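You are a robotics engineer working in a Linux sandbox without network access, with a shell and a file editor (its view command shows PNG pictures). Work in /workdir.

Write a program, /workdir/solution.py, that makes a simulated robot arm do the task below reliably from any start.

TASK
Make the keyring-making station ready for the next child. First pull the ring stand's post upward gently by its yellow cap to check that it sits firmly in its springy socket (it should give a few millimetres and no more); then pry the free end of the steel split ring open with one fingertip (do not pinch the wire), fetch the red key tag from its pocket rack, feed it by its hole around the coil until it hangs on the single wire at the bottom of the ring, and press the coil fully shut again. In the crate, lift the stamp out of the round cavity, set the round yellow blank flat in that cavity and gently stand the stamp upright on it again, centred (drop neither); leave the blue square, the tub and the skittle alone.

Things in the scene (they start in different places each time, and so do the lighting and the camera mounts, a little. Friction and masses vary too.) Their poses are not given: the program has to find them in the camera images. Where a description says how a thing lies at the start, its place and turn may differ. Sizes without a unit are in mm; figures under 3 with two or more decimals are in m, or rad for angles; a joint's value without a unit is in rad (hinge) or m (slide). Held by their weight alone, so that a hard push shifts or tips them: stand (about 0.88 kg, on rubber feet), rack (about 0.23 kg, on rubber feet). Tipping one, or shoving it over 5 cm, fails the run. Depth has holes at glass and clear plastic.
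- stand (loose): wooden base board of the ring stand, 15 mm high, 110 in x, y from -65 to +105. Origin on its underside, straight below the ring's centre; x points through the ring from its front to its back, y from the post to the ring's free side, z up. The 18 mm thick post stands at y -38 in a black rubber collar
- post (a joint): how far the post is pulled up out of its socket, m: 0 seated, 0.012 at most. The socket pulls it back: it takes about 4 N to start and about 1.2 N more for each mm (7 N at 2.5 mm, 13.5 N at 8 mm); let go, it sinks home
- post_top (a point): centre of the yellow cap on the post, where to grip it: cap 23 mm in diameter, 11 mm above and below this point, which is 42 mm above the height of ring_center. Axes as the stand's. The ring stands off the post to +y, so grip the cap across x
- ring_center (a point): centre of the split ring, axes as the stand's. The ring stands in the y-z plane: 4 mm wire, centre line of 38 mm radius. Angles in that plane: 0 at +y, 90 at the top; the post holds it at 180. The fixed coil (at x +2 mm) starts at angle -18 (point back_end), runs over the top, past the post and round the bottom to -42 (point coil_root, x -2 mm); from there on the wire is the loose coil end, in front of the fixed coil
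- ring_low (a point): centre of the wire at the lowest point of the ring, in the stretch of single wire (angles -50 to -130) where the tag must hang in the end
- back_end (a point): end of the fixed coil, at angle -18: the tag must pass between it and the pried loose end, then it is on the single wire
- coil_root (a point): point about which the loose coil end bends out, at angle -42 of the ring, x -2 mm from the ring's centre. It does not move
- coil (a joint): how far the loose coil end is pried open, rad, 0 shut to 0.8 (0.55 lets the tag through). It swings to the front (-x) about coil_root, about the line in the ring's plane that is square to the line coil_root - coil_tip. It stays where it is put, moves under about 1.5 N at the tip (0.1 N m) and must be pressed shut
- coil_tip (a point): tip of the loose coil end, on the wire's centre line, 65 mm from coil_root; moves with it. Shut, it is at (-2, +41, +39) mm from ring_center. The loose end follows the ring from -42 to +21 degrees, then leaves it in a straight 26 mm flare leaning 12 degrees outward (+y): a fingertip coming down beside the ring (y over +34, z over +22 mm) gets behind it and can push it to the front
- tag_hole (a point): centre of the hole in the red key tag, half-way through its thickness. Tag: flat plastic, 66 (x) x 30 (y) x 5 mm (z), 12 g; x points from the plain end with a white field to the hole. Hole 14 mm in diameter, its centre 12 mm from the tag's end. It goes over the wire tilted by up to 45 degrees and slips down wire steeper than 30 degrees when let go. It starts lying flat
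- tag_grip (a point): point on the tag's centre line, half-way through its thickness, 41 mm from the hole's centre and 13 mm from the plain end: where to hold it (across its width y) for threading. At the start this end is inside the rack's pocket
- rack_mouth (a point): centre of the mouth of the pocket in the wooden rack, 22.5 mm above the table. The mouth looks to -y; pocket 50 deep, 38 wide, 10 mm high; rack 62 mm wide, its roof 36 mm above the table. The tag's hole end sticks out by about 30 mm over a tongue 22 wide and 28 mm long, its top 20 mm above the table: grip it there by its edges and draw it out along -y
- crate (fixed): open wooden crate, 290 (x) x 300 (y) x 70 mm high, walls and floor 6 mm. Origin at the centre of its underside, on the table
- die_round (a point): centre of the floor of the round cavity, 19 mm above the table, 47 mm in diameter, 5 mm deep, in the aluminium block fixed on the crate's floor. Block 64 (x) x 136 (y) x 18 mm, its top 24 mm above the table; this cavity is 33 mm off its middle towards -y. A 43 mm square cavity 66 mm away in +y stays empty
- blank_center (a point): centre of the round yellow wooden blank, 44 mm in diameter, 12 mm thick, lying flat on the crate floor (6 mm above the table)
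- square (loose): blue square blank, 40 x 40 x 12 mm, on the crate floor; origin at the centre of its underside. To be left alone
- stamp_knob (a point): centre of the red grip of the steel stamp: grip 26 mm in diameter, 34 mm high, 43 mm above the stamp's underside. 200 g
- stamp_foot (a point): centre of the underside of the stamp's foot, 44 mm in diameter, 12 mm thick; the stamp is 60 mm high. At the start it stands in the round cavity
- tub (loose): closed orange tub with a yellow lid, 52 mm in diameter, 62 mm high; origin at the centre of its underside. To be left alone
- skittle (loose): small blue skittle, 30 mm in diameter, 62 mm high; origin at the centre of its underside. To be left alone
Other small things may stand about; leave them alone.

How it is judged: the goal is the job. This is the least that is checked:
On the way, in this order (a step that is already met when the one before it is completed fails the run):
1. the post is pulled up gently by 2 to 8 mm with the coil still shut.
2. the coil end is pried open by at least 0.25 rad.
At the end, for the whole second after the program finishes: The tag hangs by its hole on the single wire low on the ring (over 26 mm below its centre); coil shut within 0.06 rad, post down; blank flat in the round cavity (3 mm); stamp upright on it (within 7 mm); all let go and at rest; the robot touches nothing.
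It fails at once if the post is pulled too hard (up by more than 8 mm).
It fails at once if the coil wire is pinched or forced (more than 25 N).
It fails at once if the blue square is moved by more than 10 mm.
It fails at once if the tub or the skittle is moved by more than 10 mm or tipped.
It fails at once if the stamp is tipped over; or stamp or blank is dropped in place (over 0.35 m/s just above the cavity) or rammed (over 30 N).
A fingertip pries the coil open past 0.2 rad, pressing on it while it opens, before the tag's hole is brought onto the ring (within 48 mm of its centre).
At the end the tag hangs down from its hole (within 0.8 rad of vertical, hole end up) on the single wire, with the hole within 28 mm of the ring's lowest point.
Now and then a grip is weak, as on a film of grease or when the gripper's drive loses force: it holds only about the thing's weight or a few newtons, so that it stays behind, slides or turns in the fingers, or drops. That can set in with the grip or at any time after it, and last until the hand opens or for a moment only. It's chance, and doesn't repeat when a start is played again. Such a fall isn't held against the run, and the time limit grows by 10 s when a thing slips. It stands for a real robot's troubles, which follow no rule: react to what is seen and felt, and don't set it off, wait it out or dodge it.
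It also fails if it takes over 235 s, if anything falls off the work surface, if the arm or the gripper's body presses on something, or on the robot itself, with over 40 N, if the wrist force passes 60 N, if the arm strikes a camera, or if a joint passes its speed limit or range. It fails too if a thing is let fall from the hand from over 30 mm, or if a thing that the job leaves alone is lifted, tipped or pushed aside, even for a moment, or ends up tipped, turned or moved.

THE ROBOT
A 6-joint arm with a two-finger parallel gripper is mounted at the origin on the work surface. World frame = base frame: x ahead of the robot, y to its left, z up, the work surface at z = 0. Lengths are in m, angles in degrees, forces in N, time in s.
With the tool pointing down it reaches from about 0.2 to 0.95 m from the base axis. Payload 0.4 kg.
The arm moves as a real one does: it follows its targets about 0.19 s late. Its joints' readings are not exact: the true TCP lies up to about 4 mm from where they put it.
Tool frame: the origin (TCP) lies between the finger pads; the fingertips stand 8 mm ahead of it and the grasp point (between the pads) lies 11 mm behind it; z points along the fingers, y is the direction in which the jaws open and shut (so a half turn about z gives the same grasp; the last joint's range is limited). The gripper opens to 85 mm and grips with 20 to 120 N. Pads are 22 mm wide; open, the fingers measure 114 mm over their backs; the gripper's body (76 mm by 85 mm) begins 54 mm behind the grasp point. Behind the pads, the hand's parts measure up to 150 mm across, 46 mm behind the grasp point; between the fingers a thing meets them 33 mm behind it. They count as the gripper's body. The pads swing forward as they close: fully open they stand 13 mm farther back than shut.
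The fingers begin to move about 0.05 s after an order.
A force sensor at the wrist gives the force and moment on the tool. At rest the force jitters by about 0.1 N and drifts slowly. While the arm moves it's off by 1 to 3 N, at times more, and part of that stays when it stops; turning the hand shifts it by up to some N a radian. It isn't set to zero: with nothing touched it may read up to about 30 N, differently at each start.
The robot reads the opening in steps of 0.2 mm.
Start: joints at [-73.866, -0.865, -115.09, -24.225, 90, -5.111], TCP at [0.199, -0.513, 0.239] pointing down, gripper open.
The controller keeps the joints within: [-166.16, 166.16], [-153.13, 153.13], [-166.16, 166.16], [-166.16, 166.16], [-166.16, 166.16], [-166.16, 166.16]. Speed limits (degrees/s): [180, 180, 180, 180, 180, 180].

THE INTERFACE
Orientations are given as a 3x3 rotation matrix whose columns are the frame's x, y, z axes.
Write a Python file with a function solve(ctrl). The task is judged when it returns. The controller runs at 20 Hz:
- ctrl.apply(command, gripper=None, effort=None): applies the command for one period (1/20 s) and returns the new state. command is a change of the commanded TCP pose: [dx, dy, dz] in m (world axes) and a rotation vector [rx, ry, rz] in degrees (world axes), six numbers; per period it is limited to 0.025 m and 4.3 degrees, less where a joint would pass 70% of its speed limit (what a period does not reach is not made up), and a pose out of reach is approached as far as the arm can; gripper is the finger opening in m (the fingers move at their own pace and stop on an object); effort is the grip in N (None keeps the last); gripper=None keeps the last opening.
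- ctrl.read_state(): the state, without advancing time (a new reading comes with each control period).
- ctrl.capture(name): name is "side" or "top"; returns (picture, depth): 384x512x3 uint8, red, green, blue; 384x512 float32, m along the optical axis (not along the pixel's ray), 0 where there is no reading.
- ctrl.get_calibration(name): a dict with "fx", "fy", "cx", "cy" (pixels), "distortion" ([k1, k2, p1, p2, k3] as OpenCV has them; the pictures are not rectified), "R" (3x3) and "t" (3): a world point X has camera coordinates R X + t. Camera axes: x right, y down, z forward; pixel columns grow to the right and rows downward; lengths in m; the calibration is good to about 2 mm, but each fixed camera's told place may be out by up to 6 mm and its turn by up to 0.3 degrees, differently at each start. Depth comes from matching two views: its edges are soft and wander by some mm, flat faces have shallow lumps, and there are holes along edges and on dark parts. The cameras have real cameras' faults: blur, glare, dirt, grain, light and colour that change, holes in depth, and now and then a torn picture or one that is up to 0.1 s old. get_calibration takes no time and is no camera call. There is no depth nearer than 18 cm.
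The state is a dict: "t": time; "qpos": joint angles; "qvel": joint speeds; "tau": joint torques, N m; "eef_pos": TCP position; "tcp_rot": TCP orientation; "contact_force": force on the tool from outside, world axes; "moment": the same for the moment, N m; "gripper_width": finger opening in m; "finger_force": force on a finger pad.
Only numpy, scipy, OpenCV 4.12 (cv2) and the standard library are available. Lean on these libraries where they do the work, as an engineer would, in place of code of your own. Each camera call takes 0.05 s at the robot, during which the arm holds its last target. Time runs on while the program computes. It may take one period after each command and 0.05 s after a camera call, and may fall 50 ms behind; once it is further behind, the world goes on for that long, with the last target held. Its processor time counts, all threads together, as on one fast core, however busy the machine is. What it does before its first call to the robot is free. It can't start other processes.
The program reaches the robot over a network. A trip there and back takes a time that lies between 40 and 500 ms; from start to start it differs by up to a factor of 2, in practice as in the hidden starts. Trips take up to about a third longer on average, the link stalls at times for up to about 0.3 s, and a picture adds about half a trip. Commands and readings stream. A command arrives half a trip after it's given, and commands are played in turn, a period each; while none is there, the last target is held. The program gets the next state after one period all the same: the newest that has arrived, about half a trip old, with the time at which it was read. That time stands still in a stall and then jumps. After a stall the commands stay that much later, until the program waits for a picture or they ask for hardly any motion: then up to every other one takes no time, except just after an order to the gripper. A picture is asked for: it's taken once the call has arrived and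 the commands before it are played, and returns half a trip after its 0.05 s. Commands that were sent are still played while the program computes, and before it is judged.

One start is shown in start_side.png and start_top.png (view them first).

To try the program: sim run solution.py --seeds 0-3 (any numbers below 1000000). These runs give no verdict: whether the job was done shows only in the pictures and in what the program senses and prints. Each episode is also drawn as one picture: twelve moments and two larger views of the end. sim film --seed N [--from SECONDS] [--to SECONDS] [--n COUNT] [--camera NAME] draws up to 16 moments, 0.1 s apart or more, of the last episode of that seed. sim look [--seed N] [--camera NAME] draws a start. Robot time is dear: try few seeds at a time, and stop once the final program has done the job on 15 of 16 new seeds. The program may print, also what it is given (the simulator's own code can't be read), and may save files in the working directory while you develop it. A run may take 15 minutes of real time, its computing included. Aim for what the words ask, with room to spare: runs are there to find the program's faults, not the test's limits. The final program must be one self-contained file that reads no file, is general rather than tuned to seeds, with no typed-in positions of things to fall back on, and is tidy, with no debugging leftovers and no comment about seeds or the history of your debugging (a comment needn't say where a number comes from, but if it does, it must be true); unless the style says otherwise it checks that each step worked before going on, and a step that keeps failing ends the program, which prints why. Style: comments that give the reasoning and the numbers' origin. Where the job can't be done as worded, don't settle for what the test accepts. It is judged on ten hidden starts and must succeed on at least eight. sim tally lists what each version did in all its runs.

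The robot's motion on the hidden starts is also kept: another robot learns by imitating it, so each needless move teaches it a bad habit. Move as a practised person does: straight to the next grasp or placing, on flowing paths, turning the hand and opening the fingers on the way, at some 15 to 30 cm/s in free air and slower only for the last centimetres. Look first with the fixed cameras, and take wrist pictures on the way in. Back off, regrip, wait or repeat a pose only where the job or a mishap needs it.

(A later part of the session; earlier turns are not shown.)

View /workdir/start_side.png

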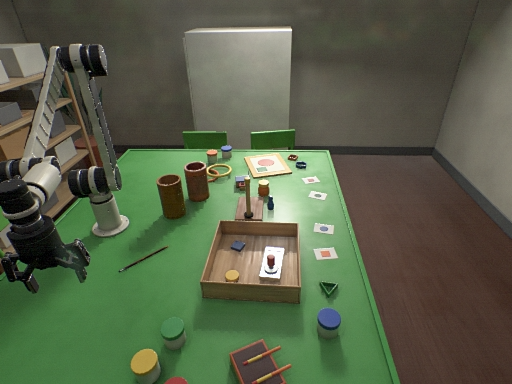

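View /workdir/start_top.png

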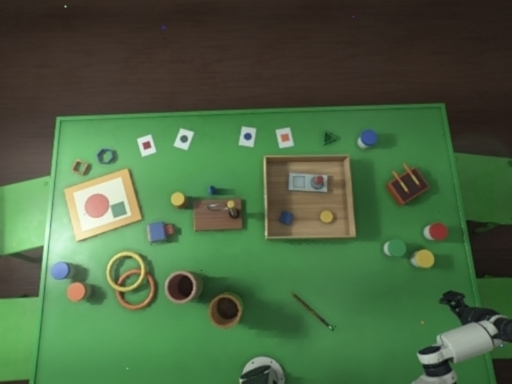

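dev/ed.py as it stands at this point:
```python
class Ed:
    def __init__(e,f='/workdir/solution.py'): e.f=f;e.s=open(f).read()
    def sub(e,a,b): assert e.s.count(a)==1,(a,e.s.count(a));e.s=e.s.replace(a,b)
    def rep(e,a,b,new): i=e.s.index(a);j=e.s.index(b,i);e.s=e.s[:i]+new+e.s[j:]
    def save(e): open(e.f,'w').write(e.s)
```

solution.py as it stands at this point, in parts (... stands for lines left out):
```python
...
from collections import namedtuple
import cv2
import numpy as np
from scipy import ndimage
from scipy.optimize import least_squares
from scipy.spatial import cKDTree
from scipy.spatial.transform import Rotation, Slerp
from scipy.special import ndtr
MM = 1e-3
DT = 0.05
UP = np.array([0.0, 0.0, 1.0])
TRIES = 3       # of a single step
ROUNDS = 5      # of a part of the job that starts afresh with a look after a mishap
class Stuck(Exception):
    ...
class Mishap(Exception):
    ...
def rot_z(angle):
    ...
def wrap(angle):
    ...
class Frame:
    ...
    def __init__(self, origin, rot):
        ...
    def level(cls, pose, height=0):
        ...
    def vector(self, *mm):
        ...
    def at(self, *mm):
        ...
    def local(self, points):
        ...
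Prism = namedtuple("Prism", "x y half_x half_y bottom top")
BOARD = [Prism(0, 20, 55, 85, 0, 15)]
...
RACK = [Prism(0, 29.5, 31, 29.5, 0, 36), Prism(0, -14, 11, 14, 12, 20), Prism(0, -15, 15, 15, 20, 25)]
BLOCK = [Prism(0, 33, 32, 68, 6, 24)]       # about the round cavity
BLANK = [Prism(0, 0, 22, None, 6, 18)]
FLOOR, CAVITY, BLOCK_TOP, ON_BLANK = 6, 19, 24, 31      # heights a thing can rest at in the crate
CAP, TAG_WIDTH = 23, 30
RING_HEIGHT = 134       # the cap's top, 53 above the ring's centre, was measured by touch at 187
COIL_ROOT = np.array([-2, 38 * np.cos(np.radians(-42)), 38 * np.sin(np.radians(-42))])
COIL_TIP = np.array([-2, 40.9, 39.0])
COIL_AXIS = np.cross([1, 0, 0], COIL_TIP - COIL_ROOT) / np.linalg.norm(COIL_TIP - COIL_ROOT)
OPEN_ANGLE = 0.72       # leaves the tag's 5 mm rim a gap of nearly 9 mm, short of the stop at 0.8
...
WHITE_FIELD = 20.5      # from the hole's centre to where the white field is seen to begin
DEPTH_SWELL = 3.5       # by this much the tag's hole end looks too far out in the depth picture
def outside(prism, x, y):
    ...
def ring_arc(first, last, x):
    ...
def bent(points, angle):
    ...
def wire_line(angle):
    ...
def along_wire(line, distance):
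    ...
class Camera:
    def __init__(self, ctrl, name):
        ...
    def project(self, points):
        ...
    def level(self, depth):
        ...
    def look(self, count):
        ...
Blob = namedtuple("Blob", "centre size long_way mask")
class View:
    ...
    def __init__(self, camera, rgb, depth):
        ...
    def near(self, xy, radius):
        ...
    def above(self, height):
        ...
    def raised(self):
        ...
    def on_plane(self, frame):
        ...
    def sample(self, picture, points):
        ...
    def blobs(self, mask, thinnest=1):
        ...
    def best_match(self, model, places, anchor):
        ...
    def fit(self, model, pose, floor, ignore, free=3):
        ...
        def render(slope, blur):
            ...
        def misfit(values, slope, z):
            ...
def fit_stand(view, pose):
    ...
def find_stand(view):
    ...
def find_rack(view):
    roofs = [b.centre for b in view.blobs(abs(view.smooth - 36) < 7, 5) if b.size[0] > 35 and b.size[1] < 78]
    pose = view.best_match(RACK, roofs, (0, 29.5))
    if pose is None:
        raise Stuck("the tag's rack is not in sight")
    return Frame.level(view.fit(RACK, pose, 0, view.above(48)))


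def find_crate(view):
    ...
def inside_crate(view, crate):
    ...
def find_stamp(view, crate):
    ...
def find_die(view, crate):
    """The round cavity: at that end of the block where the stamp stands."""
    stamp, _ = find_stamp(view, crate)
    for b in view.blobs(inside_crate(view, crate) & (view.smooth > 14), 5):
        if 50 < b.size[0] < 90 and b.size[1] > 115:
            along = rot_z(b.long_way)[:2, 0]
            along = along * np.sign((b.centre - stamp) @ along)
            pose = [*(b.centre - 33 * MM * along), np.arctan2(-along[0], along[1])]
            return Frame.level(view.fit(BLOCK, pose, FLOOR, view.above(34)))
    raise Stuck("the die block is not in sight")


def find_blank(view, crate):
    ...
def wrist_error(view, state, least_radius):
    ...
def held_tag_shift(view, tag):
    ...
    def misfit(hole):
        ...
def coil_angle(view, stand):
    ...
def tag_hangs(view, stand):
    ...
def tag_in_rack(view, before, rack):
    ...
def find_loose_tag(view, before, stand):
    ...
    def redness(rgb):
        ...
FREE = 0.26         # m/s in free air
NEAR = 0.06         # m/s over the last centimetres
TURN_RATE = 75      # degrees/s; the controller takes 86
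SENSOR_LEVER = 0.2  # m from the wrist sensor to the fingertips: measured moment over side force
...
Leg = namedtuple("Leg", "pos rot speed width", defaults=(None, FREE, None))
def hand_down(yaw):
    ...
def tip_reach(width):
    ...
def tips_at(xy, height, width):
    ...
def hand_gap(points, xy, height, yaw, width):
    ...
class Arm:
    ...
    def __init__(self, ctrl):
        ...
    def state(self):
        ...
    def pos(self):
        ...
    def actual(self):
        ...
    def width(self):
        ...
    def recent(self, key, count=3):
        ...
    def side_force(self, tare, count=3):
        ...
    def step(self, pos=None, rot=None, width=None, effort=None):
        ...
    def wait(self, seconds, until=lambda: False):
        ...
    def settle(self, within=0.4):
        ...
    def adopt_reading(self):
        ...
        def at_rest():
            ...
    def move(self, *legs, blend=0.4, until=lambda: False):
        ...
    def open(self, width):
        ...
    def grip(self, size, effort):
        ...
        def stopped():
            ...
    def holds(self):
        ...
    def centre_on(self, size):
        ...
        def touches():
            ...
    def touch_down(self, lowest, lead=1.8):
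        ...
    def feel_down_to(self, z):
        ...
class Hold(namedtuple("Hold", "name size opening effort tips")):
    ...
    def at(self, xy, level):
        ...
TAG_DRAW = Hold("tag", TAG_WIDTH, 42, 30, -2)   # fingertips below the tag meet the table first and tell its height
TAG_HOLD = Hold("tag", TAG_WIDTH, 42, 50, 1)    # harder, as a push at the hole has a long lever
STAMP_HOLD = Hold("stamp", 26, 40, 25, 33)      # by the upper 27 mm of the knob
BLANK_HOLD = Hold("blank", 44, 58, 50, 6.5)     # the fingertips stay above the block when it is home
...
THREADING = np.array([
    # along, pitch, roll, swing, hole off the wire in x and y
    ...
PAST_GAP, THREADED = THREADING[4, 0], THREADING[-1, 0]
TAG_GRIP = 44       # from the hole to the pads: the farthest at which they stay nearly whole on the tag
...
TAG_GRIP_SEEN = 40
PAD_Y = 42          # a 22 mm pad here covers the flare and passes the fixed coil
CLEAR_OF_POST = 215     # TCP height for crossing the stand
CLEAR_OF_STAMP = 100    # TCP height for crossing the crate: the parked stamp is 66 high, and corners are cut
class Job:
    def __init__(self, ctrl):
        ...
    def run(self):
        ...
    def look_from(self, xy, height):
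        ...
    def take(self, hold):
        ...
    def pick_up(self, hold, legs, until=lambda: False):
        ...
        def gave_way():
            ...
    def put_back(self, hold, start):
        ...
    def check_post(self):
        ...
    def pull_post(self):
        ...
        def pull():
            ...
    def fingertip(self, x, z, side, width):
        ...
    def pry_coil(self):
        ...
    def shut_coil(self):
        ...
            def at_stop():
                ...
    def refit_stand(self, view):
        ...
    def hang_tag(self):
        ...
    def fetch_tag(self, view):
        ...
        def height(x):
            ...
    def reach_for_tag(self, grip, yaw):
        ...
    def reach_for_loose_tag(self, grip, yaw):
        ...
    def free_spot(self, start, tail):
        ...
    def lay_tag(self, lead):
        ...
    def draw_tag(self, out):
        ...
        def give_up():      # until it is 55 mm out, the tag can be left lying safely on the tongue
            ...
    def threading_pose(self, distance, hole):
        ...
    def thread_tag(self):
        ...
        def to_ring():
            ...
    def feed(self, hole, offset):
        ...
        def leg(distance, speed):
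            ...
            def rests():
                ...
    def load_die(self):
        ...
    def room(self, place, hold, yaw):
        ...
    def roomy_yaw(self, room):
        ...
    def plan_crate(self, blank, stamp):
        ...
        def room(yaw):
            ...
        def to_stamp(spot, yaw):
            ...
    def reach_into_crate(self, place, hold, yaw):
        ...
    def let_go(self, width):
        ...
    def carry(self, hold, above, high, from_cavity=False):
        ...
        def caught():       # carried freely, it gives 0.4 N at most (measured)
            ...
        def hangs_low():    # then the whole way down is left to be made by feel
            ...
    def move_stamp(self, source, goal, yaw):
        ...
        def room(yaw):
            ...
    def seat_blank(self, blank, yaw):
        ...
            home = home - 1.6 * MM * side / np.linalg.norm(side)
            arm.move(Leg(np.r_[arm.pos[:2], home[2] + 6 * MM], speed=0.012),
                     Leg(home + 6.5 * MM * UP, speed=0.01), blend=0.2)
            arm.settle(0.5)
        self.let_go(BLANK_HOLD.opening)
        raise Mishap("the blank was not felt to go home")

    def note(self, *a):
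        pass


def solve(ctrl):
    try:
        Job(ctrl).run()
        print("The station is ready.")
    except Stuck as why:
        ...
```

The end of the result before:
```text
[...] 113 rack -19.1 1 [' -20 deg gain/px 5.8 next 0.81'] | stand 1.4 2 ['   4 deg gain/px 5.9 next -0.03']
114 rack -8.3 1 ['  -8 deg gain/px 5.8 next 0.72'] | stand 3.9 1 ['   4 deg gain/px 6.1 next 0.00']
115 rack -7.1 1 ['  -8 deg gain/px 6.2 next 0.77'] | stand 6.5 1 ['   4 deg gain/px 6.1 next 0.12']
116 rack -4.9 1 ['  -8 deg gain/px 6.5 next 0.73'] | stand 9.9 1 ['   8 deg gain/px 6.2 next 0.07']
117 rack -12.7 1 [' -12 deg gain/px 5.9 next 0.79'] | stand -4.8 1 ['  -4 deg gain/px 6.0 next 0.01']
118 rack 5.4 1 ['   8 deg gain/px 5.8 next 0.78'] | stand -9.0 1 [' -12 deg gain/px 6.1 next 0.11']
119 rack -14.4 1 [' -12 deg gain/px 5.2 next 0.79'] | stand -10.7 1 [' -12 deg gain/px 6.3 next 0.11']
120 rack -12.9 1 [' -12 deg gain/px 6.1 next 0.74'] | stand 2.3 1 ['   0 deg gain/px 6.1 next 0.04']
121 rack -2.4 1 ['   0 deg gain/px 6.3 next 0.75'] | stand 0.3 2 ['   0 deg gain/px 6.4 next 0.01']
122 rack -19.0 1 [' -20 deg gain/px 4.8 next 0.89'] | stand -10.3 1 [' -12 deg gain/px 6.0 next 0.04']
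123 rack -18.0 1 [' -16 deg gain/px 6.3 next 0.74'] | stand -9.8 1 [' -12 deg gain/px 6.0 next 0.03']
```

```bash
cd /workdir/dev && python3 - <<'E'
from ed import Ed
e=Ed()
e.sub('''    return Frame.level(view.fit(RACK, pose, 0, view.above(48)))
''','''    rack = Frame.level(view.fit(RACK, pose, 0, view.above(48)))
    if view.sample(view.smooth, rack.at([(x, y, 25) for x in (-8, 0, 8) for y in (-22, -8)])).mean() < 16:
        raise Stuck("no tag is seen sticking out of the rack")
    return rack
''')
e.sub('''            return Frame.level(view.fit(BLOCK, pose, FLOOR, view.above(34)))
    raise Stuck("the die block is not in sight")''','''            die = Frame.level(view.fit(BLOCK, pose, FLOOR, view.above(34)))
            if np.linalg.norm(die.origin[:2] - stamp) < 8 * MM:
                return die
    raise Stuck("no die block with the stamp in its round cavity is in sight")''')
e.save()
E
python3 t20.py | awk '{print $1,$2,$3}' | tr '\n' ';'; cp ../solution.py src_notes.py
python3 - <<'E'
import re
s=open('/workdir/solution.py').read()
s=s.replace('''
    def note(self, *a):
        pass
''','')
s=re.sub(r'(?m)^ *self\.note\(.*\n','',s)
open('/workdir/solution.py','w').write(s)
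E
grep -n "note" ../solution.py; sed -n '/^# -* moving/,$p' ../solution.py | head -c 29000
```

```bash
cd /workdir; sed -n '/def thread_tag/,$p' solution.py; python3 -m pyflakes solution.py 2>&1 | head
```

```text
100 6 0.05;101 6 0.02;102 6 0.04;103 6 0.08;104 6 0.02;105 6 0.02;106 6 0.06;107 6 0.02;108 6 0.07;109 6 0.03;110 6 0.02;111 6 0.02;112 6 0.01;113 6 0.02;114 6 0.04;115 6 0.02;116 6 0.02;117 6 0.02;118 6 0.04;119 6 0.04;120 6 0.06;121 6 0.03;122 6 0.02;123 6 0.09;# ------------------------------------------------------------------ moving

FREE = 0.26         # m/s in free air
NEAR = 0.06         # m/s over the last centimetres
TURN_RATE = 75      # degrees/s; the controller takes 86
SENSOR_LEVER = 0.2  # m from the wrist sensor to the fingertips: measured moment over side force

# A straight stretch to `pos`; the fingers are sent to `width` as it begins.
Leg = namedtuple("Leg", "pos rot speed width", defaults=(None, FREE, None))


def hand_down(yaw):
    return rot_z(yaw) @ np.diag([1.0, -1.0, -1.0])


def tip_reach(width):
    """How far the fingertips stand ahead of the TCP: 8 mm shut, 13 mm less when fully
    open, and in between on the arc of a 57.5 mm link, which gives just that swing."""
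    return (8 - 57.2 + np.sqrt(57.5 ** 2 - (width / 2 - 5.5) ** 2)) * MM


def tips_at(xy, height, width):
    """The TCP of an upright hand whose fingertips are at `height` when open by `width`."""
    return np.array([xy[0], xy[1], height * MM + tip_reach(width)])


def hand_gap(points, xy, height, yaw, width):
    """Least gap between `points` and an upright hand with its fingertips at `height`."""
    x, y, above = Frame.level([xy[0], xy[1], yaw], height).local(points).T
    gap_x = abs(x) - np.interp(above, [0, 30, 45, 65, 73], [11, 13, 20, 20, 39])
    gap_y = abs(y) - width / 2 - np.interp(above, [0, 30, 47], [14.5, 16, 32])
    return np.min(np.maximum(np.maximum(gap_x, gap_y), -3 * above), initial=100)


class Arm:
    """The arm in camera coordinates."""

    def __init__(self, ctrl):
        self.ctrl = ctrl
        self.log = [ctrl.read_state()]
        self.target, self.rot = self.state["eef_pos"].copy(), self.state["tcp_rot"].copy()
        self.error = np.zeros(3)        # camera coordinates minus the arm's own
        self.way_out = []               # legs that begin the next move, so that the two flow together
        self.size = self.effort = 0     # of the last grip
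        self.slipped = False            # whether that grip has gone slack since, if only for a moment

    @property
    def state(self):
        return self.log[-1]

    @property
    def pos(self):
        """Where the TCP was last sent."""
        return self.target + self.error

    @property
    def actual(self):
        """Where the TCP was last reported."""
        return self.state["eef_pos"] + self.error

    @property
    def width(self):
        return self.state["gripper_width"] / MM

    def recent(self, key, count=3):
        """The median of the last readings: play in the joints gives one-period spikes."""
        return np.median([s[key] for s in self.log[-count:]], 0)

    def side_force(self, tare, count=3):
        """Force square to the fingers, from the moment. While the hand does not turn
        this is good to about 0.1 N even in motion, unlike the force reading."""
        return np.cross(self.recent("moment", count) - tare, self.rot[:, 2]) / SENSOR_LEVER

    def step(self, pos=None, rot=None, width=None, effort=None):
        target = self.target if pos is None else pos - self.error
        rot = self.rot if rot is None else rot
        turn = Rotation.from_matrix(rot @ self.rot.T).as_rotvec(degrees=True)
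        self.log.append(self.ctrl.apply(np.r_[target - self.target, turn],
                                        gripper=None if width is None else width * MM, effort=effort))
        self.target, self.rot = target, rot
        self.slipped |= self.state["finger_force"] < self.effort / 2

    def wait(self, seconds, until=lambda: False):
        for _ in range(round(seconds / DT)):
            if until():
                return True
            self.step()
        return until()

    def settle(self, within=0.4):
        self.wait(1.5, lambda: np.linalg.norm(self.actual - self.pos) < within * MM)

    def adopt_reading(self):
        """Commands are changes of a pose that is never told. It is a few mm off the first
        reading, but equals the reading once the arm has moved and come to rest."""
        def at_rest():
            old, new = self.log[-4], self.state
            return new["t"] > old["t"] + 2 * DT and np.linalg.norm(new["eef_pos"] - old["eef_pos"]) < 0.2 * MM

        self.wait(2, at_rest)
        self.target, self.rot = self.state["eef_pos"].copy(), self.state["tcp_rot"].copy()

    def move(self, *legs, blend=0.4, until=lambda: False):
        """Follow the legs, with corners and changes of speed rounded over `blend` seconds.
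        True if `until` cut the move short."""
        legs, self.way_out = [*self.way_out, *legs], []
        points, rots, times, widths = [self.pos], [self.rot], [0.0], {}
        for leg in legs:
            rot = rots[-1] if leg.rot is None else leg.rot
            if leg.width is not None:
                widths[int((times[-1] + blend / 2) / DT) if times[-1] else 0] = leg.width
            turn = np.degrees(Rotation.from_matrix(rot @ rots[-1].T).magnitude())
            times.append(times[-1] + max(np.linalg.norm(leg.pos - points[-1]) / leg.speed, turn / TURN_RATE, 1e-3))
            points.append(leg.pos)
            rots.append(rot)
        window = np.hanning(round(blend / DT) + 2)[1:-1]
        t = np.clip(np.arange(2 - len(window), np.ceil(times[-1] / DT) + len(window)) * DT, 0, times[-1])
        quats = Slerp(times, Rotation.from_matrix(rots))(t).as_quat()
        quats[1:] *= np.cumprod(np.sign((quats[1:] * quats[:-1]).sum(1)))[:, None]
        tracks = [np.interp(t, times, c) for c in np.transpose(points)] + list(quats.T)
        path = np.transpose([np.convolve(c, window / window.sum(), "valid") for c in tracks])
        for k, (pos, rot) in enumerate(zip(path[:, :3], Rotation.from_quat(path[:, 3:]).as_matrix())):
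            self.step(pos, rot, widths.get(k))
            if until():
                return True
        return False

    def open(self, width):
        self.step(width=width)
        self.wait(1.5, lambda: self.width > width - 2)

    def grip(self, size, effort):
        """Close on a thing `size` wide; True if it is there. The fingers are sent well
        past that size, so that their opening shows at once if the thing is lost."""
        first = len(self.log)

        def stopped():
            recent = self.log[max(first, len(self.log) - 3):]
            return len(recent) == 3 and all(s["finger_force"] > effort / 2 for s in recent)

        self.size, self.effort = size, effort
        self.step(width=size - 12, effort=effort)
        self.wait(1.2, lambda: stopped() or self.width < size - 8)
        self.slipped = not stopped()
        return self.holds()

    def holds(self):
        return self.size - 5 < self.width < self.size + 3       # squeezing takes up to 3 mm off the reading

    def centre_on(self, size):
        """Close slowly until one pad touches an upright round thing. The opening then tells
        how far the hand is off its centre, which corrects the hand and `error` alike."""
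        tare, jaws = self.recent("moment", 5), self.rot[:, 1]

        def touches():
            return self.state["finger_force"] > 0.03

        for width in np.arange(min(self.width, size + 11), size - 2, -0.7):
            self.step(width=width)
            if touches():
                break
        if not self.wait(0.5, touches):
            return
        spare, push = max(self.recent("gripper_width", 2) / MM - size, 0), 0
        # The first touch is too faint to tell the side, so the readings still under way are added in.
        for _ in range(4):
            if touches() and self.width > size + 0.3:
                push += self.side_force(tare, 1) @ jaws
            self.step(width=size + 1.5)
        shift = np.sign(push) * spare / 2 * MM * jaws
        self.error -= shift
        self.move(Leg(self.pos + shift, speed=0.015), blend=0.15)
        self.settle(0.6)

    def touch_down(self, lowest, lead=1.8):
        """Lower until something is felt, at most to z = `lowest`; True if it was.
        The arm gives only 1 mm for 12 N (measured), so the target is never more than
        `lead` below the last reading: that bounds the force however late readings are."""
        first = len(self.log) - 3
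        while self.actual[2] > lowest + 0.4 * MM:
            z = max(self.pos[2] - lead / 4 * MM, self.actual[2] - lead * MM, lowest)
            self.step(np.r_[self.pos[:2], min(z, self.pos[2])])
            states = self.log[first:][-30:]
            forces = [s["contact_force"][2] for s in states]
            # A touch that was there from the start shows no rise in force, only a standstill.
            stalled = len(states) == 30 and states[0]["eef_pos"][2] - states[-1]["eef_pos"][2] < 0.2 * MM
            if stalled or min(forces[-2:]) - np.median(forces[:-3]) > 2.5:
                self.step(np.r_[self.pos[:2], self.actual[2]])
                return True
        return False

    def feel_down_to(self, z):
        """Lower the open fingers to `z`; False if one comes down on something well before."""
        return not self.touch_down(z) or self.actual[2] < z + 1.5 * MM


# ------------------------------------------------------------------ the job

class Hold(namedtuple("Hold", "name size opening effort tips")):
    """A way to grip a thing: its size between the pads, the fingers' opening beforehand,
    the force, and the height of the fingertips above its underside."""

    def at(self, xy, level):
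        return tips_at(xy, level + self.tips, self.size)


TAG_DRAW = Hold("tag", TAG_WIDTH, 42, 30, -2)   # fingertips below the tag meet the table first and tell its height
TAG_HOLD = Hold("tag", TAG_WIDTH, 42, 50, 1)    # harder, as a push at the hole has a long lever
STAMP_HOLD = Hold("stamp", 26, 40, 25, 33)      # by the upper 27 mm of the knob
BLANK_HOLD = Hold("blank", 44, 58, 50, 6.5)     # the fingertips stay above the block when it is home

# The tag's way along the wire, by distance from the tip, worked out on a model of tag,
# ring, hand and arm. Pitch (hole end up) keeps the tag near square to the leaning wire
# and the hand clear of the tip; more of it would swing the wrist down to the height of
# tall things on the table. At the fixed coil's end the hole is drawn back so that the rim
# passes midway through the gap. Then the tag rolls with the ring and swings outward,
# which lowers it towards the way it will hang.
THREADING = np.array([
    # along, pitch, roll, swing, hole off the wire in x and y
    (0, 26, 8, 0, 0, 0),
    (26, 26, 8, 0, 0, 0.5),
    (40, 26, 8, 0, -0.3, 0),
    (49, 26, 8, 0, -2, -0.7),
    (56, 26, 8, 0, -2.5, -1),
    (61, 23, 18, -16, -1.5, -0.3),
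    (69, 15, 31, -40, -0.7, -0.3),
    (82, 4, 45, -49, 0, 0)])
PAST_GAP, THREADED = THREADING[4, 0], THREADING[-1, 0]
TAG_GRIP = 44       # from the hole to the pads: the farthest at which they stay nearly whole on the tag
# Where the hole is then seen: the hand's place as the camera has it differs a little when tilted.
TAG_GRIP_SEEN = 40
PAD_Y = 42          # a 22 mm pad here covers the flare and passes the fixed coil
CLEAR_OF_POST = 215     # TCP height for crossing the stand
CLEAR_OF_STAMP = 100    # TCP height for crossing the crate: the parked stamp is 66 high, and corners are cut


class Job:
    def __init__(self, ctrl):
        self.arm, self.camera = Arm(ctrl), Camera(ctrl, "top")
        for attempt in range(TRIES):
            self.scene = self.camera.look(6)
            try:
                self.stand, self.rack = find_stand(self.scene), find_rack(self.scene)
                self.crate = find_crate(self.scene)
                self.die = find_die(self.scene, self.crate)
                self.blank = find_blank(self.scene, self.crate)
                break
            except Stuck:
                if attempt == TRIES - 1:
                    raise
        self.across_ring = hand_down(self.stand.yaw - np.pi / 2)
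        self.coil = OPEN_ANGLE
        self.in_the_way = None      # points of all that stands in and round the crate, the stamp apart

    def run(self):
        self.check_post()
        self.pry_coil()
        self.hang_tag()
        self.shut_coil()
        view = self.load_die()
        if not tag_hangs(view, self.stand):
            raise Stuck("the tag is no longer seen on the ring")

    def look_from(self, xy, height):
        """Rise, take the arm out of the camera's way, and look."""
        arm = self.arm
        start = arm.way_out[-1].pos if arm.way_out else arm.pos
        arm.move(Leg(np.r_[start[:2], max(start[2], height * MM)]), Leg(np.r_[xy[:2], height * MM]))
        arm.settle(3)
        return self.camera.look(4)

    def take(self, hold):
        if not self.arm.grip(hold.size, hold.effort):
            self.arm.open(hold.opening)
            raise Mishap(f"the fingers did not find the {hold.name}")

    def pick_up(self, hold, legs, until=lambda: False):
        """Grip what is between the fingers and carry it along `legs`, unless it is lost on
        the way or `until` cuts the move short. If the grip gives way at lift-off, the
        thing is still in its place, so it is gripped anew there."""
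        arm, start = self.arm, self.arm.pos

        def gave_way():
            return arm.slipped and np.linalg.norm(arm.actual - start) < 14 * MM

        for _ in range(TRIES):
            self.take(hold)
            arm.move(*legs, blend=0.35, until=lambda: gave_way() or not arm.holds() or until())
            if not gave_way():
                return
            print(f"The grip on the {hold.name} gave way at lift-off; gripping it anew.")
            self.put_back(hold, start)
            if not arm.feel_down_to(start[2]):
                break
        raise Mishap(f"the {hold.name} would not come up")

    def put_back(self, hold, start):
        """Go back over `start`, lower whatever is still held by feel, and open the fingers."""
        arm = self.arm
        arm.move(Leg(np.r_[start[:2], arm.pos[2]], speed=0.08), blend=0.2)
        arm.settle(1)
        if arm.holds():
            arm.touch_down(start[2])
        arm.open(hold.opening)

    # ---- the post

    def check_post(self):
        arm = self.arm
        arm.move(Leg(self.stand.at(0, -38, 85), self.across_ring, width=46))
        arm.adopt_reading()
        # Whole, the wrist's cap shows a radius of 21 mm; if holes keep eating into it, less must do.
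        for count, least_radius in ((2, 19), (4, 18), (4, 13)):
            error = wrist_error(self.camera.look(count), arm.state, least_radius)
            if error is not None:
                arm.error = error
                break
        else:
            raise Stuck("the camera does not show the wrist where the joints put it")
        for _ in range(TRIES + 1):
            grip = tips_at(self.stand.at(0, -38, 0), RING_HEIGHT + 33, CAP)
            arm.move(Leg(grip, self.across_ring, 0.1, CAP + 12))
            arm.settle()
            pulled = self.pull_post()
            arm.open(46)
            if pulled:
                return
            print("The cap slipped before the post had given; gripping it again.")
        raise Stuck("the post's cap keeps slipping out of the grip")

    def pull_post(self):
        """Pull until the force shows that the post is up by about 3 mm. Travel alone would
        mislead, as the stand begins to rock at 6 N (measured); but travel stops at 7 mm,
        so that the post can never pass 8."""
        arm = self.arm
        arm.wait(0.15)
        tare = arm.recent("contact_force", 4)[2]
        arm.centre_on(CAP)
        start = arm.pos
        if not arm.grip(CAP, 40):
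            return False
        first = len(arm.log)

        def pull():
            return tare - arm.recent("contact_force")[2]

        if not arm.move(Leg(start + 4.5 * MM * UP, speed=0.006), Leg(start + 7 * MM * UP, speed=0.0015),
                        blend=0.1, until=lambda: pull() > 7.2):
            arm.wait(0.5, lambda: pull() > 7.2)
        arm.wait(0.2)
        # Down again by feel: had the cap slid, going back all the way would press on the post.
        arm.move(Leg(start, speed=0.008), blend=0.1, until=lambda: pull() < 3)
        arm.wait(1, lambda: pull() < 3.5)
        held = tare - np.convolve([s["contact_force"][2] for s in arm.log[first:]], np.ones(6) / 6, "valid").min()
        # The lightened stand slides: along its length nearly twice as far as it draws the hand (measured).
        self.stand.origin += self.stand.vector((arm.actual - start) @ self.stand.rot / MM * [1, 1.8, 0])
        return held > 6.8       # 2.3 mm

    # ---- the coil

    def fingertip(self, x, z, side, width):
        """The TCP that puts the bottom edge of the rear (side 1) or front (-1) pad at x, z of the ring."""
        return tips_at(self.stand.at(x - side * width / 2, PAD_Y, 0), RING_HEIGHT + z, width)

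    def pry_coil(self):
        """Slide along the ring with the fingers astride it; the rear one then pushes the flare
        along its own arc. The front one stays well away, so that the wire is never pinched."""
        arm, width = self.arm, 66
        for below_tip in (9, 11, 13):
            spot = along_wire(wire_line(0), below_tip) + [2, 0, 0]      # on the wire's back
            arc = [bent(spot, angle)[[0, 2]] for angle in np.linspace(0, OPEN_ANGLE, 9)]
            x, z = arc[0]
            if arm.way_out:     # coming back for another push
                arm.way_out.append(Leg(self.fingertip(x + 11, z + 20, 1, width), speed=0.1))
            arm.move(Leg(self.fingertip(x + 11, z + 1, 1, width) - self.stand.vector(0, 8, 0), speed=0.15, width=width),
                     Leg(self.fingertip(x + 4, z, 1, width), speed=0.04),
                     *[Leg(self.fingertip(*point, 1, width), speed=0.03) for point in arc], blend=0.3)
            arm.settle()
            pushed = min(s["finger_force"] for s in arm.log[-10:]) > 0.3      # it reads half the 1.8 N on one pad
            arm.way_out = [Leg(arm.pos + self.stand.vector(5, 0, 2), speed=0.025),
                           Leg(arm.pos + self.stand.vector(6, 5, 30), speed=0.14)]
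            if pushed:
                return
            print("The fingertip lost the coil's end; pushing again lower down.")
        raise Stuck("the coil's end does not stay on the fingertip")

    def shut_coil(self):
        """The front finger pushes the tip back along its arc until the stop is felt.
        The hand is open wide enough for the rear finger to stay behind the ring."""
        arm, width = self.arm, 80
        for _ in range(TRIES):
            arc = [bent(COIL_TIP, angle)[[0, 2]] - [2, 9] for angle in np.linspace(self.coil, 0, 9)]
            (x, z), (shut_x, shut_z) = arc[0], arc[-1]
            beside = self.fingertip(x - 10, z + 3, -1, width)
            last_stretch, sliding = self.stand.local(self.fingertip(shut_x - 8, shut_z, -1, width))[0], []

            def at_stop():
                # The push doubles at the stop (measured) before the stand would rock back.
                force = arm.recent("finger_force", 2)
                if self.stand.local(arm.actual)[0] < last_stretch:
                    sliding.append(force)
                    return False
                return force > max(1.45 * np.median(sliding[-6:] or [0]), 1.1)

            arm.move(Leg(beside + self.stand.vector(-8, 42, 10), self.across_ring, 0.16, width),
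                     Leg(beside + self.stand.vector(0, 20, 0), speed=0.12), Leg(beside, speed=0.07),
                     Leg(self.fingertip(x - 3, z, -1, width), speed=0.025), blend=0.3)
            shut = arm.move(*[Leg(self.fingertip(*point, -1, width), speed=0.035) for point in arc[:-1]],
                            Leg(self.fingertip(shut_x - 2, shut_z, -1, width), speed=0.02),
                            Leg(self.fingertip(shut_x + 6, shut_z, -1, width), speed=0.005),
                            blend=0.25, until=at_stop) or arm.wait(0.5, at_stop)
            arm.way_out = [Leg(arm.pos + self.stand.vector(-6, 0, 0), speed=0.025),
                           Leg(np.r_[arm.pos[:2], CLEAR_OF_POST * MM] + self.stand.vector(-8, 0, 0), speed=0.18)]
            if shut:
                return
            print("The coil's stop was not felt; looking and pressing again.")
            self.refit_stand(self.look_from(self.crate.origin, CLEAR_OF_POST))
            arm.way_out = [Leg(np.r_[self.stand.at(-35, 85, 0)[:2], CLEAR_OF_POST * MM], self.across_ring)]
        raise Stuck("the coil does not press shut")

    def refit_stand(self, view):
        """The stand may have slid by some mm, but it turns by less than one look can tell."""
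        seen = fit_stand(view, [*self.stand.origin[:2], self.stand.yaw])
        turn = wrap(seen.yaw - self.stand.yaw)
        self.stand = Frame(seen.origin, rot_z(seen.yaw - np.clip(turn / 2, -0.015, 0.015)))

    # ---- the tag

    def hang_tag(self):
        arm, view = self.arm, None
        for _ in range(ROUNDS):
            try:
                self.fetch_tag(view)
                self.thread_tag()
                if tag_hangs(self.camera.look(2), self.stand):
                    return
                raise Mishap("the tag is not seen hanging")
            except Mishap as what:
                print(f"Mishap: {what}; looking for it.")
            if arm.rot[2, 2] > -0.99:       # at the ring, where the coil's end may be between the fingers
                arm.way_out = [Leg(arm.pos - 30 * MM * arm.rot[:, 2], speed=0.1, width=46),
                               Leg(np.r_[self.stand.at(-90, 70, 0)[:2], CLEAR_OF_POST * MM], hand_down(self.stand.yaw))]
            view = self.look_from(self.stand.at(-70, -180, 0), CLEAR_OF_POST)
            self.refit_stand(view)
            arm.way_out = [Leg(np.r_[self.stand.at(-70, 85, 0)[:2], CLEAR_OF_POST * MM])]
            if tag_hangs(view, self.stand):
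                return
        raise Stuck("the tag could not be brought onto the ring")

    def fetch_tag(self, view):
        """End with the open fingers about the tag's plain end. `view` is a fresh look after a mishap."""
        out = 30 if view is None else tag_in_rack(view, self.scene, self.rack)
        if out is not None:
            self.draw_tag(out)
            return
        found = find_loose_tag(view, self.scene, self.stand)
        if found is None:
            raise Stuck("the tag is neither in its rack, low on the ring, nor lying near the stand")
        tag, slope = found
        base = tag.origin[2] / MM
        flat = abs(slope) < 4.5 and min(abs(base), abs(base - 15)) < 3.5
        if flat:
            base = 0 if base < 7 else 15        # on the table or on the stand's board
        x, y, _ = np.moveaxis(tag.local(view.points), -1, 0)
        others = view.near(tag.origin, 150) & (view.smooth > base + 8) & ((abs(x + 21) > 38) | (abs(y) > 20))
        points = np.vstack([view.points[others], self.stand.at(wire_line(self.coil)),
                            self.stand.at(ring_arc(-18, 250, 2))])
        # The last joint cannot point the hand's x axis back at the robot.
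        ahead = abs(wrap(tag.yaw - np.arctan2(tag.origin[1], tag.origin[0]) / 2)) < np.radians(135)
        if flat and ahead and hand_gap(points, tag.at(-TAG_GRIP, 0, 0), base, tag.yaw, 44) > 2:
            self.reach_for_loose_tag(TAG_HOLD.at(tag.at(-TAG_GRIP, 0, 0), base), tag.yaw)
            return

        # It lies awkwardly: pick it up wherever there is room and lay it out afresh.
        def height(x):
            return base + 1 if flat else max(base + slope * (x + 21) / 36, 1)

        gap, x = max((min(hand_gap(points, tag.at(x, 0, 0), height(x), tag.yaw, 44), 8) - abs(x + 21) / 10, x)
                     for x in range(-48, 7, 6))
        if gap < -3:
            raise Stuck("the tag has fallen where the fingers cannot reach it")
        grip = tips_at(tag.at(x, 0, 0), height(x), TAG_WIDTH)
        self.reach_for_loose_tag(grip, wrap(tag.yaw if ahead else tag.yaw + np.pi))
        spot = self.free_spot(grip, (0, 0))
        across = Leg(tips_at(spot, max(height(x) + 25, 45), TAG_WIDTH), hand_down(0 if ahead else np.pi / 2), 0.15)
        self.pick_up(TAG_DRAW, [Leg(grip + 25 * MM * UP, speed=NEAR), across,
                                Leg(tips_at(spot, 18, TAG_WIDTH), speed=NEAR)])
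        self.lay_tag(2.5)
        raise Mishap("the tag lay awkwardly and was laid out afresh")

    def reach_for_tag(self, grip, yaw):
        arm = self.arm
        start = arm.way_out[-1].pos
        arm.move(Leg(np.r_[(start[:2] + 3 * grip[:2]) / 4, start[2] - 15 * MM], hand_down(yaw), width=TAG_HOLD.opening),
                 Leg(grip + 70 * MM * UP), Leg(grip + 18 * MM * UP, speed=0.18), Leg(grip, speed=0.05))
        arm.settle()

    def reach_for_loose_tag(self, grip, yaw):
        """A fallen tag's place is less sure, so the last stretch is made by feel."""
        arm = self.arm
        # Half of the turn is made beforehand, so that it never takes the way round that the last joint forbids.
        halfway = (np.arctan2(arm.rot[1, 0], arm.rot[0, 0]) + yaw) / 2
        arm.way_out[-1] = arm.way_out[-1]._replace(rot=hand_down(halfway))
        self.reach_for_tag(grip + 5 * MM * UP, yaw)
        if not arm.feel_down_to(grip[2]):
            raise Mishap("a finger came down on something beside the tag")

    def free_spot(self, start, tail):
        """Bare table near `start` and on the way to the ring, with room for the hand
        there and `tail` from there: 48 mm from low things, 80 mm from tall ones."""
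        view = self.scene
        spots = start[:2] + np.mgrid[-22:23, -22:23].reshape(2, -1).T * 10 * MM
        short = np.zeros(len(spots))
        for height, room in ((6, 48), (45, 80)):
            things = cKDTree(view.points[view.near(start, 380) & (view.smooth > height)][:, :2])
            for place in (spots, spots + tail):
                short = np.maximum(short, room * MM - things.query(place)[0])
        onward = np.linalg.norm(spots - self.stand.at(-130, 38, 0)[:2], axis=1)
        way = np.linalg.norm(spots - start[:2], axis=1) + onward / 2
        return spots[np.argmin(way + 10 * short)]

    def lay_tag(self, lead):
        """Lower the held tag onto the table by feel and let go. Returns the fingertips' height there."""
        arm, table = self.arm, tip_reach(TAG_WIDTH)
        arm.settle(1)
        if arm.holds():
            arm.touch_down(table - 2.5 * MM, lead)
        height, slipped = (arm.actual[2] - table) / MM, arm.slipped
        arm.open(TAG_HOLD.opening)
        if slipped:
            raise Mishap("the tag slipped in the fingers")
        return height

    def draw_tag(self, out):
        """Draw the tag, which sticks out by `out`, from the rack by its hole end, lay it on
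        the table and shift the open fingers to its plain end."""
        arm, rack = self.arm, self.rack
        grip = TAG_DRAW.at(rack.at(0, 13 - out, 0), 20)
        tail = rack.vector(0, TAG_GRIP - 1, 0)
        drawn = grip + rack.vector(0, out - 74, 1)
        spot = self.free_spot(drawn, tail[:2])
        self.reach_for_tag(grip, rack.yaw - np.pi / 2)
        self.take(TAG_DRAW)

        def give_up():      # until it is 55 mm out, the tag can be left lying safely on the tongue
            return not arm.holds() or (arm.slipped and np.linalg.norm(arm.pos - grip) < (55 - out) * MM)

        if arm.move(Leg(grip + rack.vector(0, -5, 1), speed=0.04), Leg(drawn, speed=0.08),
                    Leg(drawn + rack.vector(0, -4, 8), speed=0.08), Leg(tips_at(spot, 28, TAG_WIDTH), speed=0.16),
                    Leg(tips_at(spot, 3, TAG_WIDTH), speed=NEAR), until=give_up):
            arm.open(TAG_DRAW.opening)
            raise Mishap("the tag slipped in the fingers")
        height = self.lay_tag(1.3)
        if abs(height) < 2:
            arm.error[2] -= (height - 0.3) * MM     # the squeezing fingers' tips dip by about 0.3 mm
        again = TAG_HOLD.at(spot, 0) + tail
        arm.move(Leg(arm.pos + rack.vector(0, 6, 3), speed=0.05), Leg(again + rack.vector(0, -6, 2.5), speed=0.09),
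                 Leg(again, speed=0.03), blend=0.3)
        arm.settle()

    def threading_pose(self, distance, hole):
        """The hand's pose with the hole, which is at `hole` in the hand, `distance` along the wire."""
        pitch, roll, swing, x, y = (np.interp(distance, THREADING[:, 0], c) for c in THREADING.T[1:])
        tag = Rotation.from_euler("XYZ", [-roll, -pitch, swing], degrees=True).as_matrix()
        rot = self.stand.rot @ tag @ hand_down(0)
        return self.stand.at(along_wire(wire_line(self.coil), distance) + tag @ [x, y, 0]) - rot @ hole, rot

    def thread_tag(self):
        arm = self.arm
        hole = np.array([TAG_GRIP_SEEN * MM, 0, tip_reach(TAG_WIDTH) - 2 * MM])
        start = arm.pos

        def to_ring():
            """Short of the tip the camera sees the tag, the wire and the stand's board at once."""
            pos, rot = self.threading_pose(-14, hole)
            return Leg(pos + self.stand.vector(-35, 0, 6), rot)

        self.pick_up(TAG_HOLD, [Leg(sta
```

```text
    def thread_tag(self):
        arm = self.arm
        hole = np.array([TAG_GRIP_SEEN * MM, 0, tip_reach(TAG_WIDTH) - 2 * MM])
        start = arm.pos

        def to_ring():
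            """Short of the tip the camera sees the tag, the wire and the stand's board at once."""
            pos, rot = self.threading_pose(-14, hole)
            return Leg(pos + self.stand.vector(-35, 0, 6), rot)

        self.pick_up(TAG_HOLD, [Leg(start + 7 * MM * UP, speed=0.04), Leg(start + 50 * MM * UP, speed=0.15), to_ring()])
        # Should the tip miss the hole, the next tries aim a little to either side.
        for attempt, aim in enumerate([(0, 0, 0), (3, 0, 0), (-3, 0, 0), (0, 3, 0), (0, -3, 0)]):
            if attempt:
                arm.move(to_ring()._replace(speed=NEAR))
            if not arm.holds():
                raise Mishap("the tag slipped out of the fingers")
            arm.settle()
            view = self.camera.look(4)
            self.refit_stand(view)
            shift = held_tag_shift(view, Frame(arm.actual + arm.rot @ hole, arm.rot @ hand_down(0)))
            arm.slipped = False     # the look has caught up with any slip so far,
            arm.step()              # but a grip that is still slack needs renewing
            if shift is None or arm.slipped:
                break
            if attempt:     # the last try may have pushed the coil's end
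                self.coil = max(coil_angle(view, self.stand) or self.coil, OPEN_ANGLE)
            if self.feed(hole + [shift * MM, 0, 0], arm.rot @ aim * MM):
                arm.open(46)
                arm.move(Leg(arm.pos - 25 * MM * arm.rot[:, 2], speed=0.08))
                return
            print("The tag did not run along the wire; backing out for another try.")
        # A tag that has turned in the fingers may hang 55 mm below them.
        spot = self.free_spot(start, (0, 0))
        arm.move(Leg(tips_at(spot, 95, TAG_WIDTH), hand_down(self.stand.yaw), 0.2),
                 Leg(tips_at(spot, 58, TAG_WIDTH), speed=NEAR), until=lambda: not arm.holds())
        self.lay_tag(2.5)
        raise Mishap("the tag did not sit right in the fingers")

    def feed(self, hole, offset):
        """Take the hole over the tip and round to the single wire, and rest its rim there.
        If that fails, back out the same way and return False."""
        arm = self.arm
        moment, force = arm.recent("moment"), arm.recent("contact_force")

        def leg(distance, speed):
            pos, rot = self.threading_pose(distance, hole)
            return Leg(pos + offset, rot, speed)

        arm.move(leg(-20, NEAR), leg(-9, 0.02), blend=0.3)
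        distance = -9
        while distance < THREADED and np.linalg.norm(arm.recent("contact_force") - force) < 6:
            if not arm.holds():
                raise Mishap("the tag slipped out of the fingers")
            if arm.slipped and distance < 10:       # farther on, the wire itself guides the hole
                break
            speed = np.interp(distance, [0, 8, 42, 50, 62], [12, 22, 22, 11, 14])
            # Up to the gap the hand does not turn, so that a rub on either wire is felt: give way to it.
            side = arm.side_force(moment, 2) if distance < PAST_GAP + 2 else np.zeros(3)
            if np.linalg.norm(side) > 0.4:
                offset = offset + side / np.linalg.norm(side) * 4 * MM * DT
                speed /= 2
            distance = min(distance + speed * DT, THREADED)
            arm.step(*leg(distance, 0)[:2])
        if distance == THREADED:
            # Feeling the rim come to rest on the wire proves that the wire is through the hole.
            arm.settle(1)
            moment, along = arm.recent("moment"), arm.rot[:, 0]
            start = arm.pos

            def rests():
                return arm.side_force(moment, 2) @ along > 0.35

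            if arm.slipped:     # then there is no telling by feel; the look that follows will show
                return True
            if arm.move(Leg(start - 2.5 * MM * along, speed=0.015), Leg(start - 9 * MM * along, speed=0.005),
                        blend=0.1, until=rests) or arm.wait(0.4, rests):
                return True
        arm.move(*[leg(d, 0.02) for d in np.arange(distance, -15, -2)], blend=0.2)
        return False

    # ---- the die

    def load_die(self):
        """Returns the last look, which shows the stamp standing on the blank.
        A thing's place is given as (x and y, height of its underside)."""
        arm, cavity = self.arm, self.die.origin[:2]
        view, stamp, blank, seated = self.scene, (cavity, CAVITY), self.blank, False
        first_xy, first_level = find_stamp(view, self.crate)    # later looks are compared with this one
        arm.way_out.append(Leg(np.r_[self.stand.at(-8, -80, 0)[:2], CLEAR_OF_POST * MM]))
        for _ in range(ROUNDS):
            solid = view.near(self.crate.origin, 260) & (view.smooth > 13) & (abs(view.z - 60) < 47)
            self.in_the_way = view.points[solid & ~(view.near(stamp[0], 30) & (view.z > stamp[1] + 8))]
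            try:
                if not seated:
                    yaw, park = self.plan_crate(blank, stamp)
                    if park is not None:
                        self.move_stamp(stamp, park, yaw)
                        stamp = park
                    self.seat_blank(blank, yaw)
                    seated = True
                self.move_stamp(stamp, (cavity, ON_BLANK), yaw)
            except Mishap as what:
                print(f"Mishap: {what}; looking for it.")
            view = self.look_from(self.crate.at(-20, -170, 0), 150)
            xy, level = find_stamp(view, self.crate)
            xy, level = xy + cavity - first_xy, level + CAVITY - first_level
            off_centre = np.linalg.norm(xy - cavity) / MM
            if seated and off_centre < 5 and abs(level - ON_BLANK) < 3.5:
                return view
            if off_centre < 12 and level > ON_BLANK + 3.5:
                seated = False      # the blank is riding on the cavity's rim
                blank = cavity, CAVITY
            elif not seated:
                blank = find_blank(view, self.crate)
                if blank[1] != FLOOR and np.linalg.norm(blank[0] - cavity) < 15 * MM:
                    blank = blank[0], CAVITY
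            stamp = xy, min((FLOOR, CAVITY, BLOCK_TOP, ON_BLANK), key=lambda rest: abs(rest - level))
        raise Stuck("the blank and the stamp could not be put in place")

    def room(self, place, hold, yaw):
        """The least gap round the open hand when it is about to grip what stands at `place`."""
        (xy, level), points = place, self.in_the_way
        others = (np.linalg.norm(points[:, :2] - xy, axis=1) > 29 * MM) & (points[:, 2] > (level + 10) * MM)
        return hand_gap(points[others], xy, level + hold.tips, yaw, hold.opening)

    def roomy_yaw(self, room):
        """The turn of the hand that has most `room`, up to an ample 12 mm, for the least turning."""
        start = self.stand.yaw - np.pi / 2
        return start + max(np.radians(np.arange(-45, 121, 15)), key=lambda t: min(room(start + t), 12) - 2 * abs(t))

    def plan_crate(self, blank, stamp):
        """The turn of the hand for the blank, and where the stamp is to stand meanwhile (None: where it is)."""
        cavity = self.die.origin[:2]

        def room(yaw):
            return min(self.room(blank, BLANK_HOLD, yaw), self.room((cavity, CAVITY), BLANK_HOLD, yaw))

        def to_stamp(spot, yaw):
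            """The gap between a stamp at `spot` and the hand that carries the blank."""
            knob = np.array([[*spot, (FLOOR + 60) * MM]])
            return min(hand_gap(knob, p, 12, yaw, BLANK_HOLD.opening) for p in np.linspace(blank[0], cavity, 6)) - 22

        yaw = self.roomy_yaw(room)
        if stamp[1] == FLOOR:
            turned = self.roomy_yaw(lambda yaw: min(room(yaw), to_stamp(stamp[0], yaw)))
            if to_stamp(stamp[0], turned) > 3 and room(turned) >= min(room(yaw), 3):
                return turned, None
        spots = self.crate.at([(x, y, 0) for x in range(-108, 109, 6) for y in range(-114, 115, 6)])[:, :2]
        foot_room = cKDTree(self.in_the_way[:, :2]).query(spots)[0] / MM - 22
        way = np.linalg.norm(spots - cavity, axis=1) / MM
        # The nearest spot with room; 1 mm of room, up to 12, is worth 15 mm of way.
        best, least = None, np.inf
        for k in np.argsort(way):
            if foot_room[k] > 4 and way[k] - 15 * min(foot_room[k], 12) < least:
                gap = min(foot_room[k], to_stamp(spots[k], yaw), self.room((spots[k], FLOOR), STAMP_HOLD, yaw), 12)
                if way[k] - 15 * gap < least:
                    best, least = spots[k], way[k] - 15 * gap
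        if best is None:
            raise Stuck("the crate has no room to stand the stamp in")
        return yaw, (best, FLOOR)

    def reach_into_crate(self, place, hold, yaw):
        """Where room is short, as it may be for a thing that has fallen, the last stretch is made by feel."""
        arm, grip = self.arm, hold.at(*place)
        tight = self.room(place, hold, yaw) < 2
        start = arm.way_out[-1].pos if arm.way_out else arm.pos
        over = max(CLEAR_OF_STAMP * MM, grip[2] + 30 * MM, (start[2] + grip[2]) / 2)
        last = [Leg(grip + 25 * MM * UP, speed=0.1)] if tight else [Leg(grip + 16 * MM * UP, speed=0.16),
                                                                    Leg(grip, speed=0.05)]
        arm.move(Leg(np.r_[grip[:2], over], hand_down(yaw), width=hold.opening), *last)
        arm.settle()
        if tight and not arm.feel_down_to(grip[2]):
            raise Mishap(f"a finger came down on something beside the {hold.name}")

    def let_go(self, width):
        arm = self.arm
        arm.open(width)
        arm.way_out = [Leg(np.r_[arm.pos[:2], max(CLEAR_OF_STAMP * MM, arm.pos[2] + 35 * MM)], speed=0.16)]

    def carry(self, hold, above, high, from_cavity=False):
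        """Grip the thing, lift it to z = `high`, take it across and lower it to `above`.
        If it has slid down unfelt and catches on something, put it back where it came from."""
        arm = self.arm
        tare = arm.recent("moment")
        if from_cavity:     # the stamp there marks the cavity's centre for the arm
            arm.centre_on(hold.size)
        start = arm.pos
        top, over = np.r_[start[:2], high], np.r_[above[:2], high]
        lift = Leg(top, speed=0.1)
        if from_cavity:     # should it stay behind, a slow start sideways finds out before pulling it over
            lift = Leg(top + 7 * MM * (over - top) / max(np.linalg.norm(over - top), 7 * MM), speed=0.016)

        def caught():       # carried freely, it gives 0.4 N at most (measured)
            return arm.actual[2] > start[2] + 8 * MM and np.linalg.norm(arm.side_force(tare)) > 1

        def hangs_low():    # then the whole way down is left to be made by feel
            return arm.slipped and np.linalg.norm(arm.pos[:2] - above[:2]) < 0.3 * MM

        self.pick_up(hold, [Leg(start + 9 * MM * UP, speed=0.03), lift, Leg(over, speed=0.15), Leg(above, speed=0.05)],
                     until=lambda: caught() or hangs_low())
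        if not arm.holds():
            self.let_go(hold.opening)
            raise Mishap(f"the {hold.name} slipped out of the fingers")
        if caught():
            self.put_back(hold, start)
            raise Mishap(f"the {hold.name} caught on something")
        arm.settle(0.5)

    def move_stamp(self, source, goal, yaw):
        """The foot passes only 8 mm over what is in its way, so that a slip
        is a short fall, and makes its last 8 mm down by feel."""
        arm, down = self.arm, STAMP_HOLD.at(*goal)

        def room(yaw):
            return min(self.room(source, STAMP_HOLD, yaw), self.room(goal, STAMP_HOLD, yaw))

        self.reach_into_crate(source, STAMP_HOLD, yaw if room(yaw) > 4 else self.roomy_yaw(room))
        high = STAMP_HOLD.at(goal[0], max(source[1], goal[1], BLOCK_TOP) + 8)[2]
        self.carry(STAMP_HOLD, down + 8 * MM * UP, high, from_cavity=source[1] == CAVITY)
        stood = arm.touch_down(down[2] - 3 * MM) and not arm.slipped
        self.let_go(STAMP_HOLD.opening)
        if not stood:
            raise Mishap("the stamp was not felt to touch down in a firm grip")

    def seat_blank(self, blank, yaw):
        """The blank has 1.5 mm of play, about twice the camera's error. If it lands on
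        the rim, the moment tells on which side, and it is moved away from that side."""
        arm, home = self.arm, BLANK_HOLD.at(self.die.origin, CAVITY)
        self.reach_into_crate(blank, BLANK_HOLD, yaw)
        self.carry(BLANK_HOLD, home + 7 * MM * UP, home[2] + 17 * MM)
        for _ in range(8):
            force, moment = arm.recent("contact_force"), arm.recent("moment")
            if not arm.holds() or not arm.touch_down(home[2] - 1.6 * MM) or arm.slipped:
                break
            if arm.actual[2] < home[2] + 1.3 * MM:
                self.let_go(BLANK_HOLD.size + 10)
                return
            arm.wait(0.2)
            push, turn = arm.recent("contact_force", 5) - force, arm.recent("moment", 5) - moment
            drag = arm.side_force(moment, 5)
            # Where it rests shows in the tilt under the push and, more clearly, in the twist from friction.
            by_tilt = np.cross(UP, turn - np.cross(SENSOR_LEVER * arm.rot[:, 2], push)) / max(push[2], 2)
            by_twist = np.cross(drag, UP) * turn[2] / max(drag @ drag, 1)
            side = by_tilt / 2 + by_twist
            home = home - 1.6 * MM * side / np.linalg.norm(side)
            arm.move(Leg(np.r_[arm.pos[:2], home[2] + 6 * MM], speed=0.012),
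                     Leg(home + 6.5 * MM * UP, speed=0.01), blend=0.2)
            arm.settle(0.5)
        self.let_go(BLANK_HOLD.opening)
        raise Mishap("the blank was not felt to go home")


def solve(ctrl):
    try:
        Job(ctrl).run()
        print("The station is ready.")
    except Stuck as why:
        print(f"Stopped: {why}.")
```

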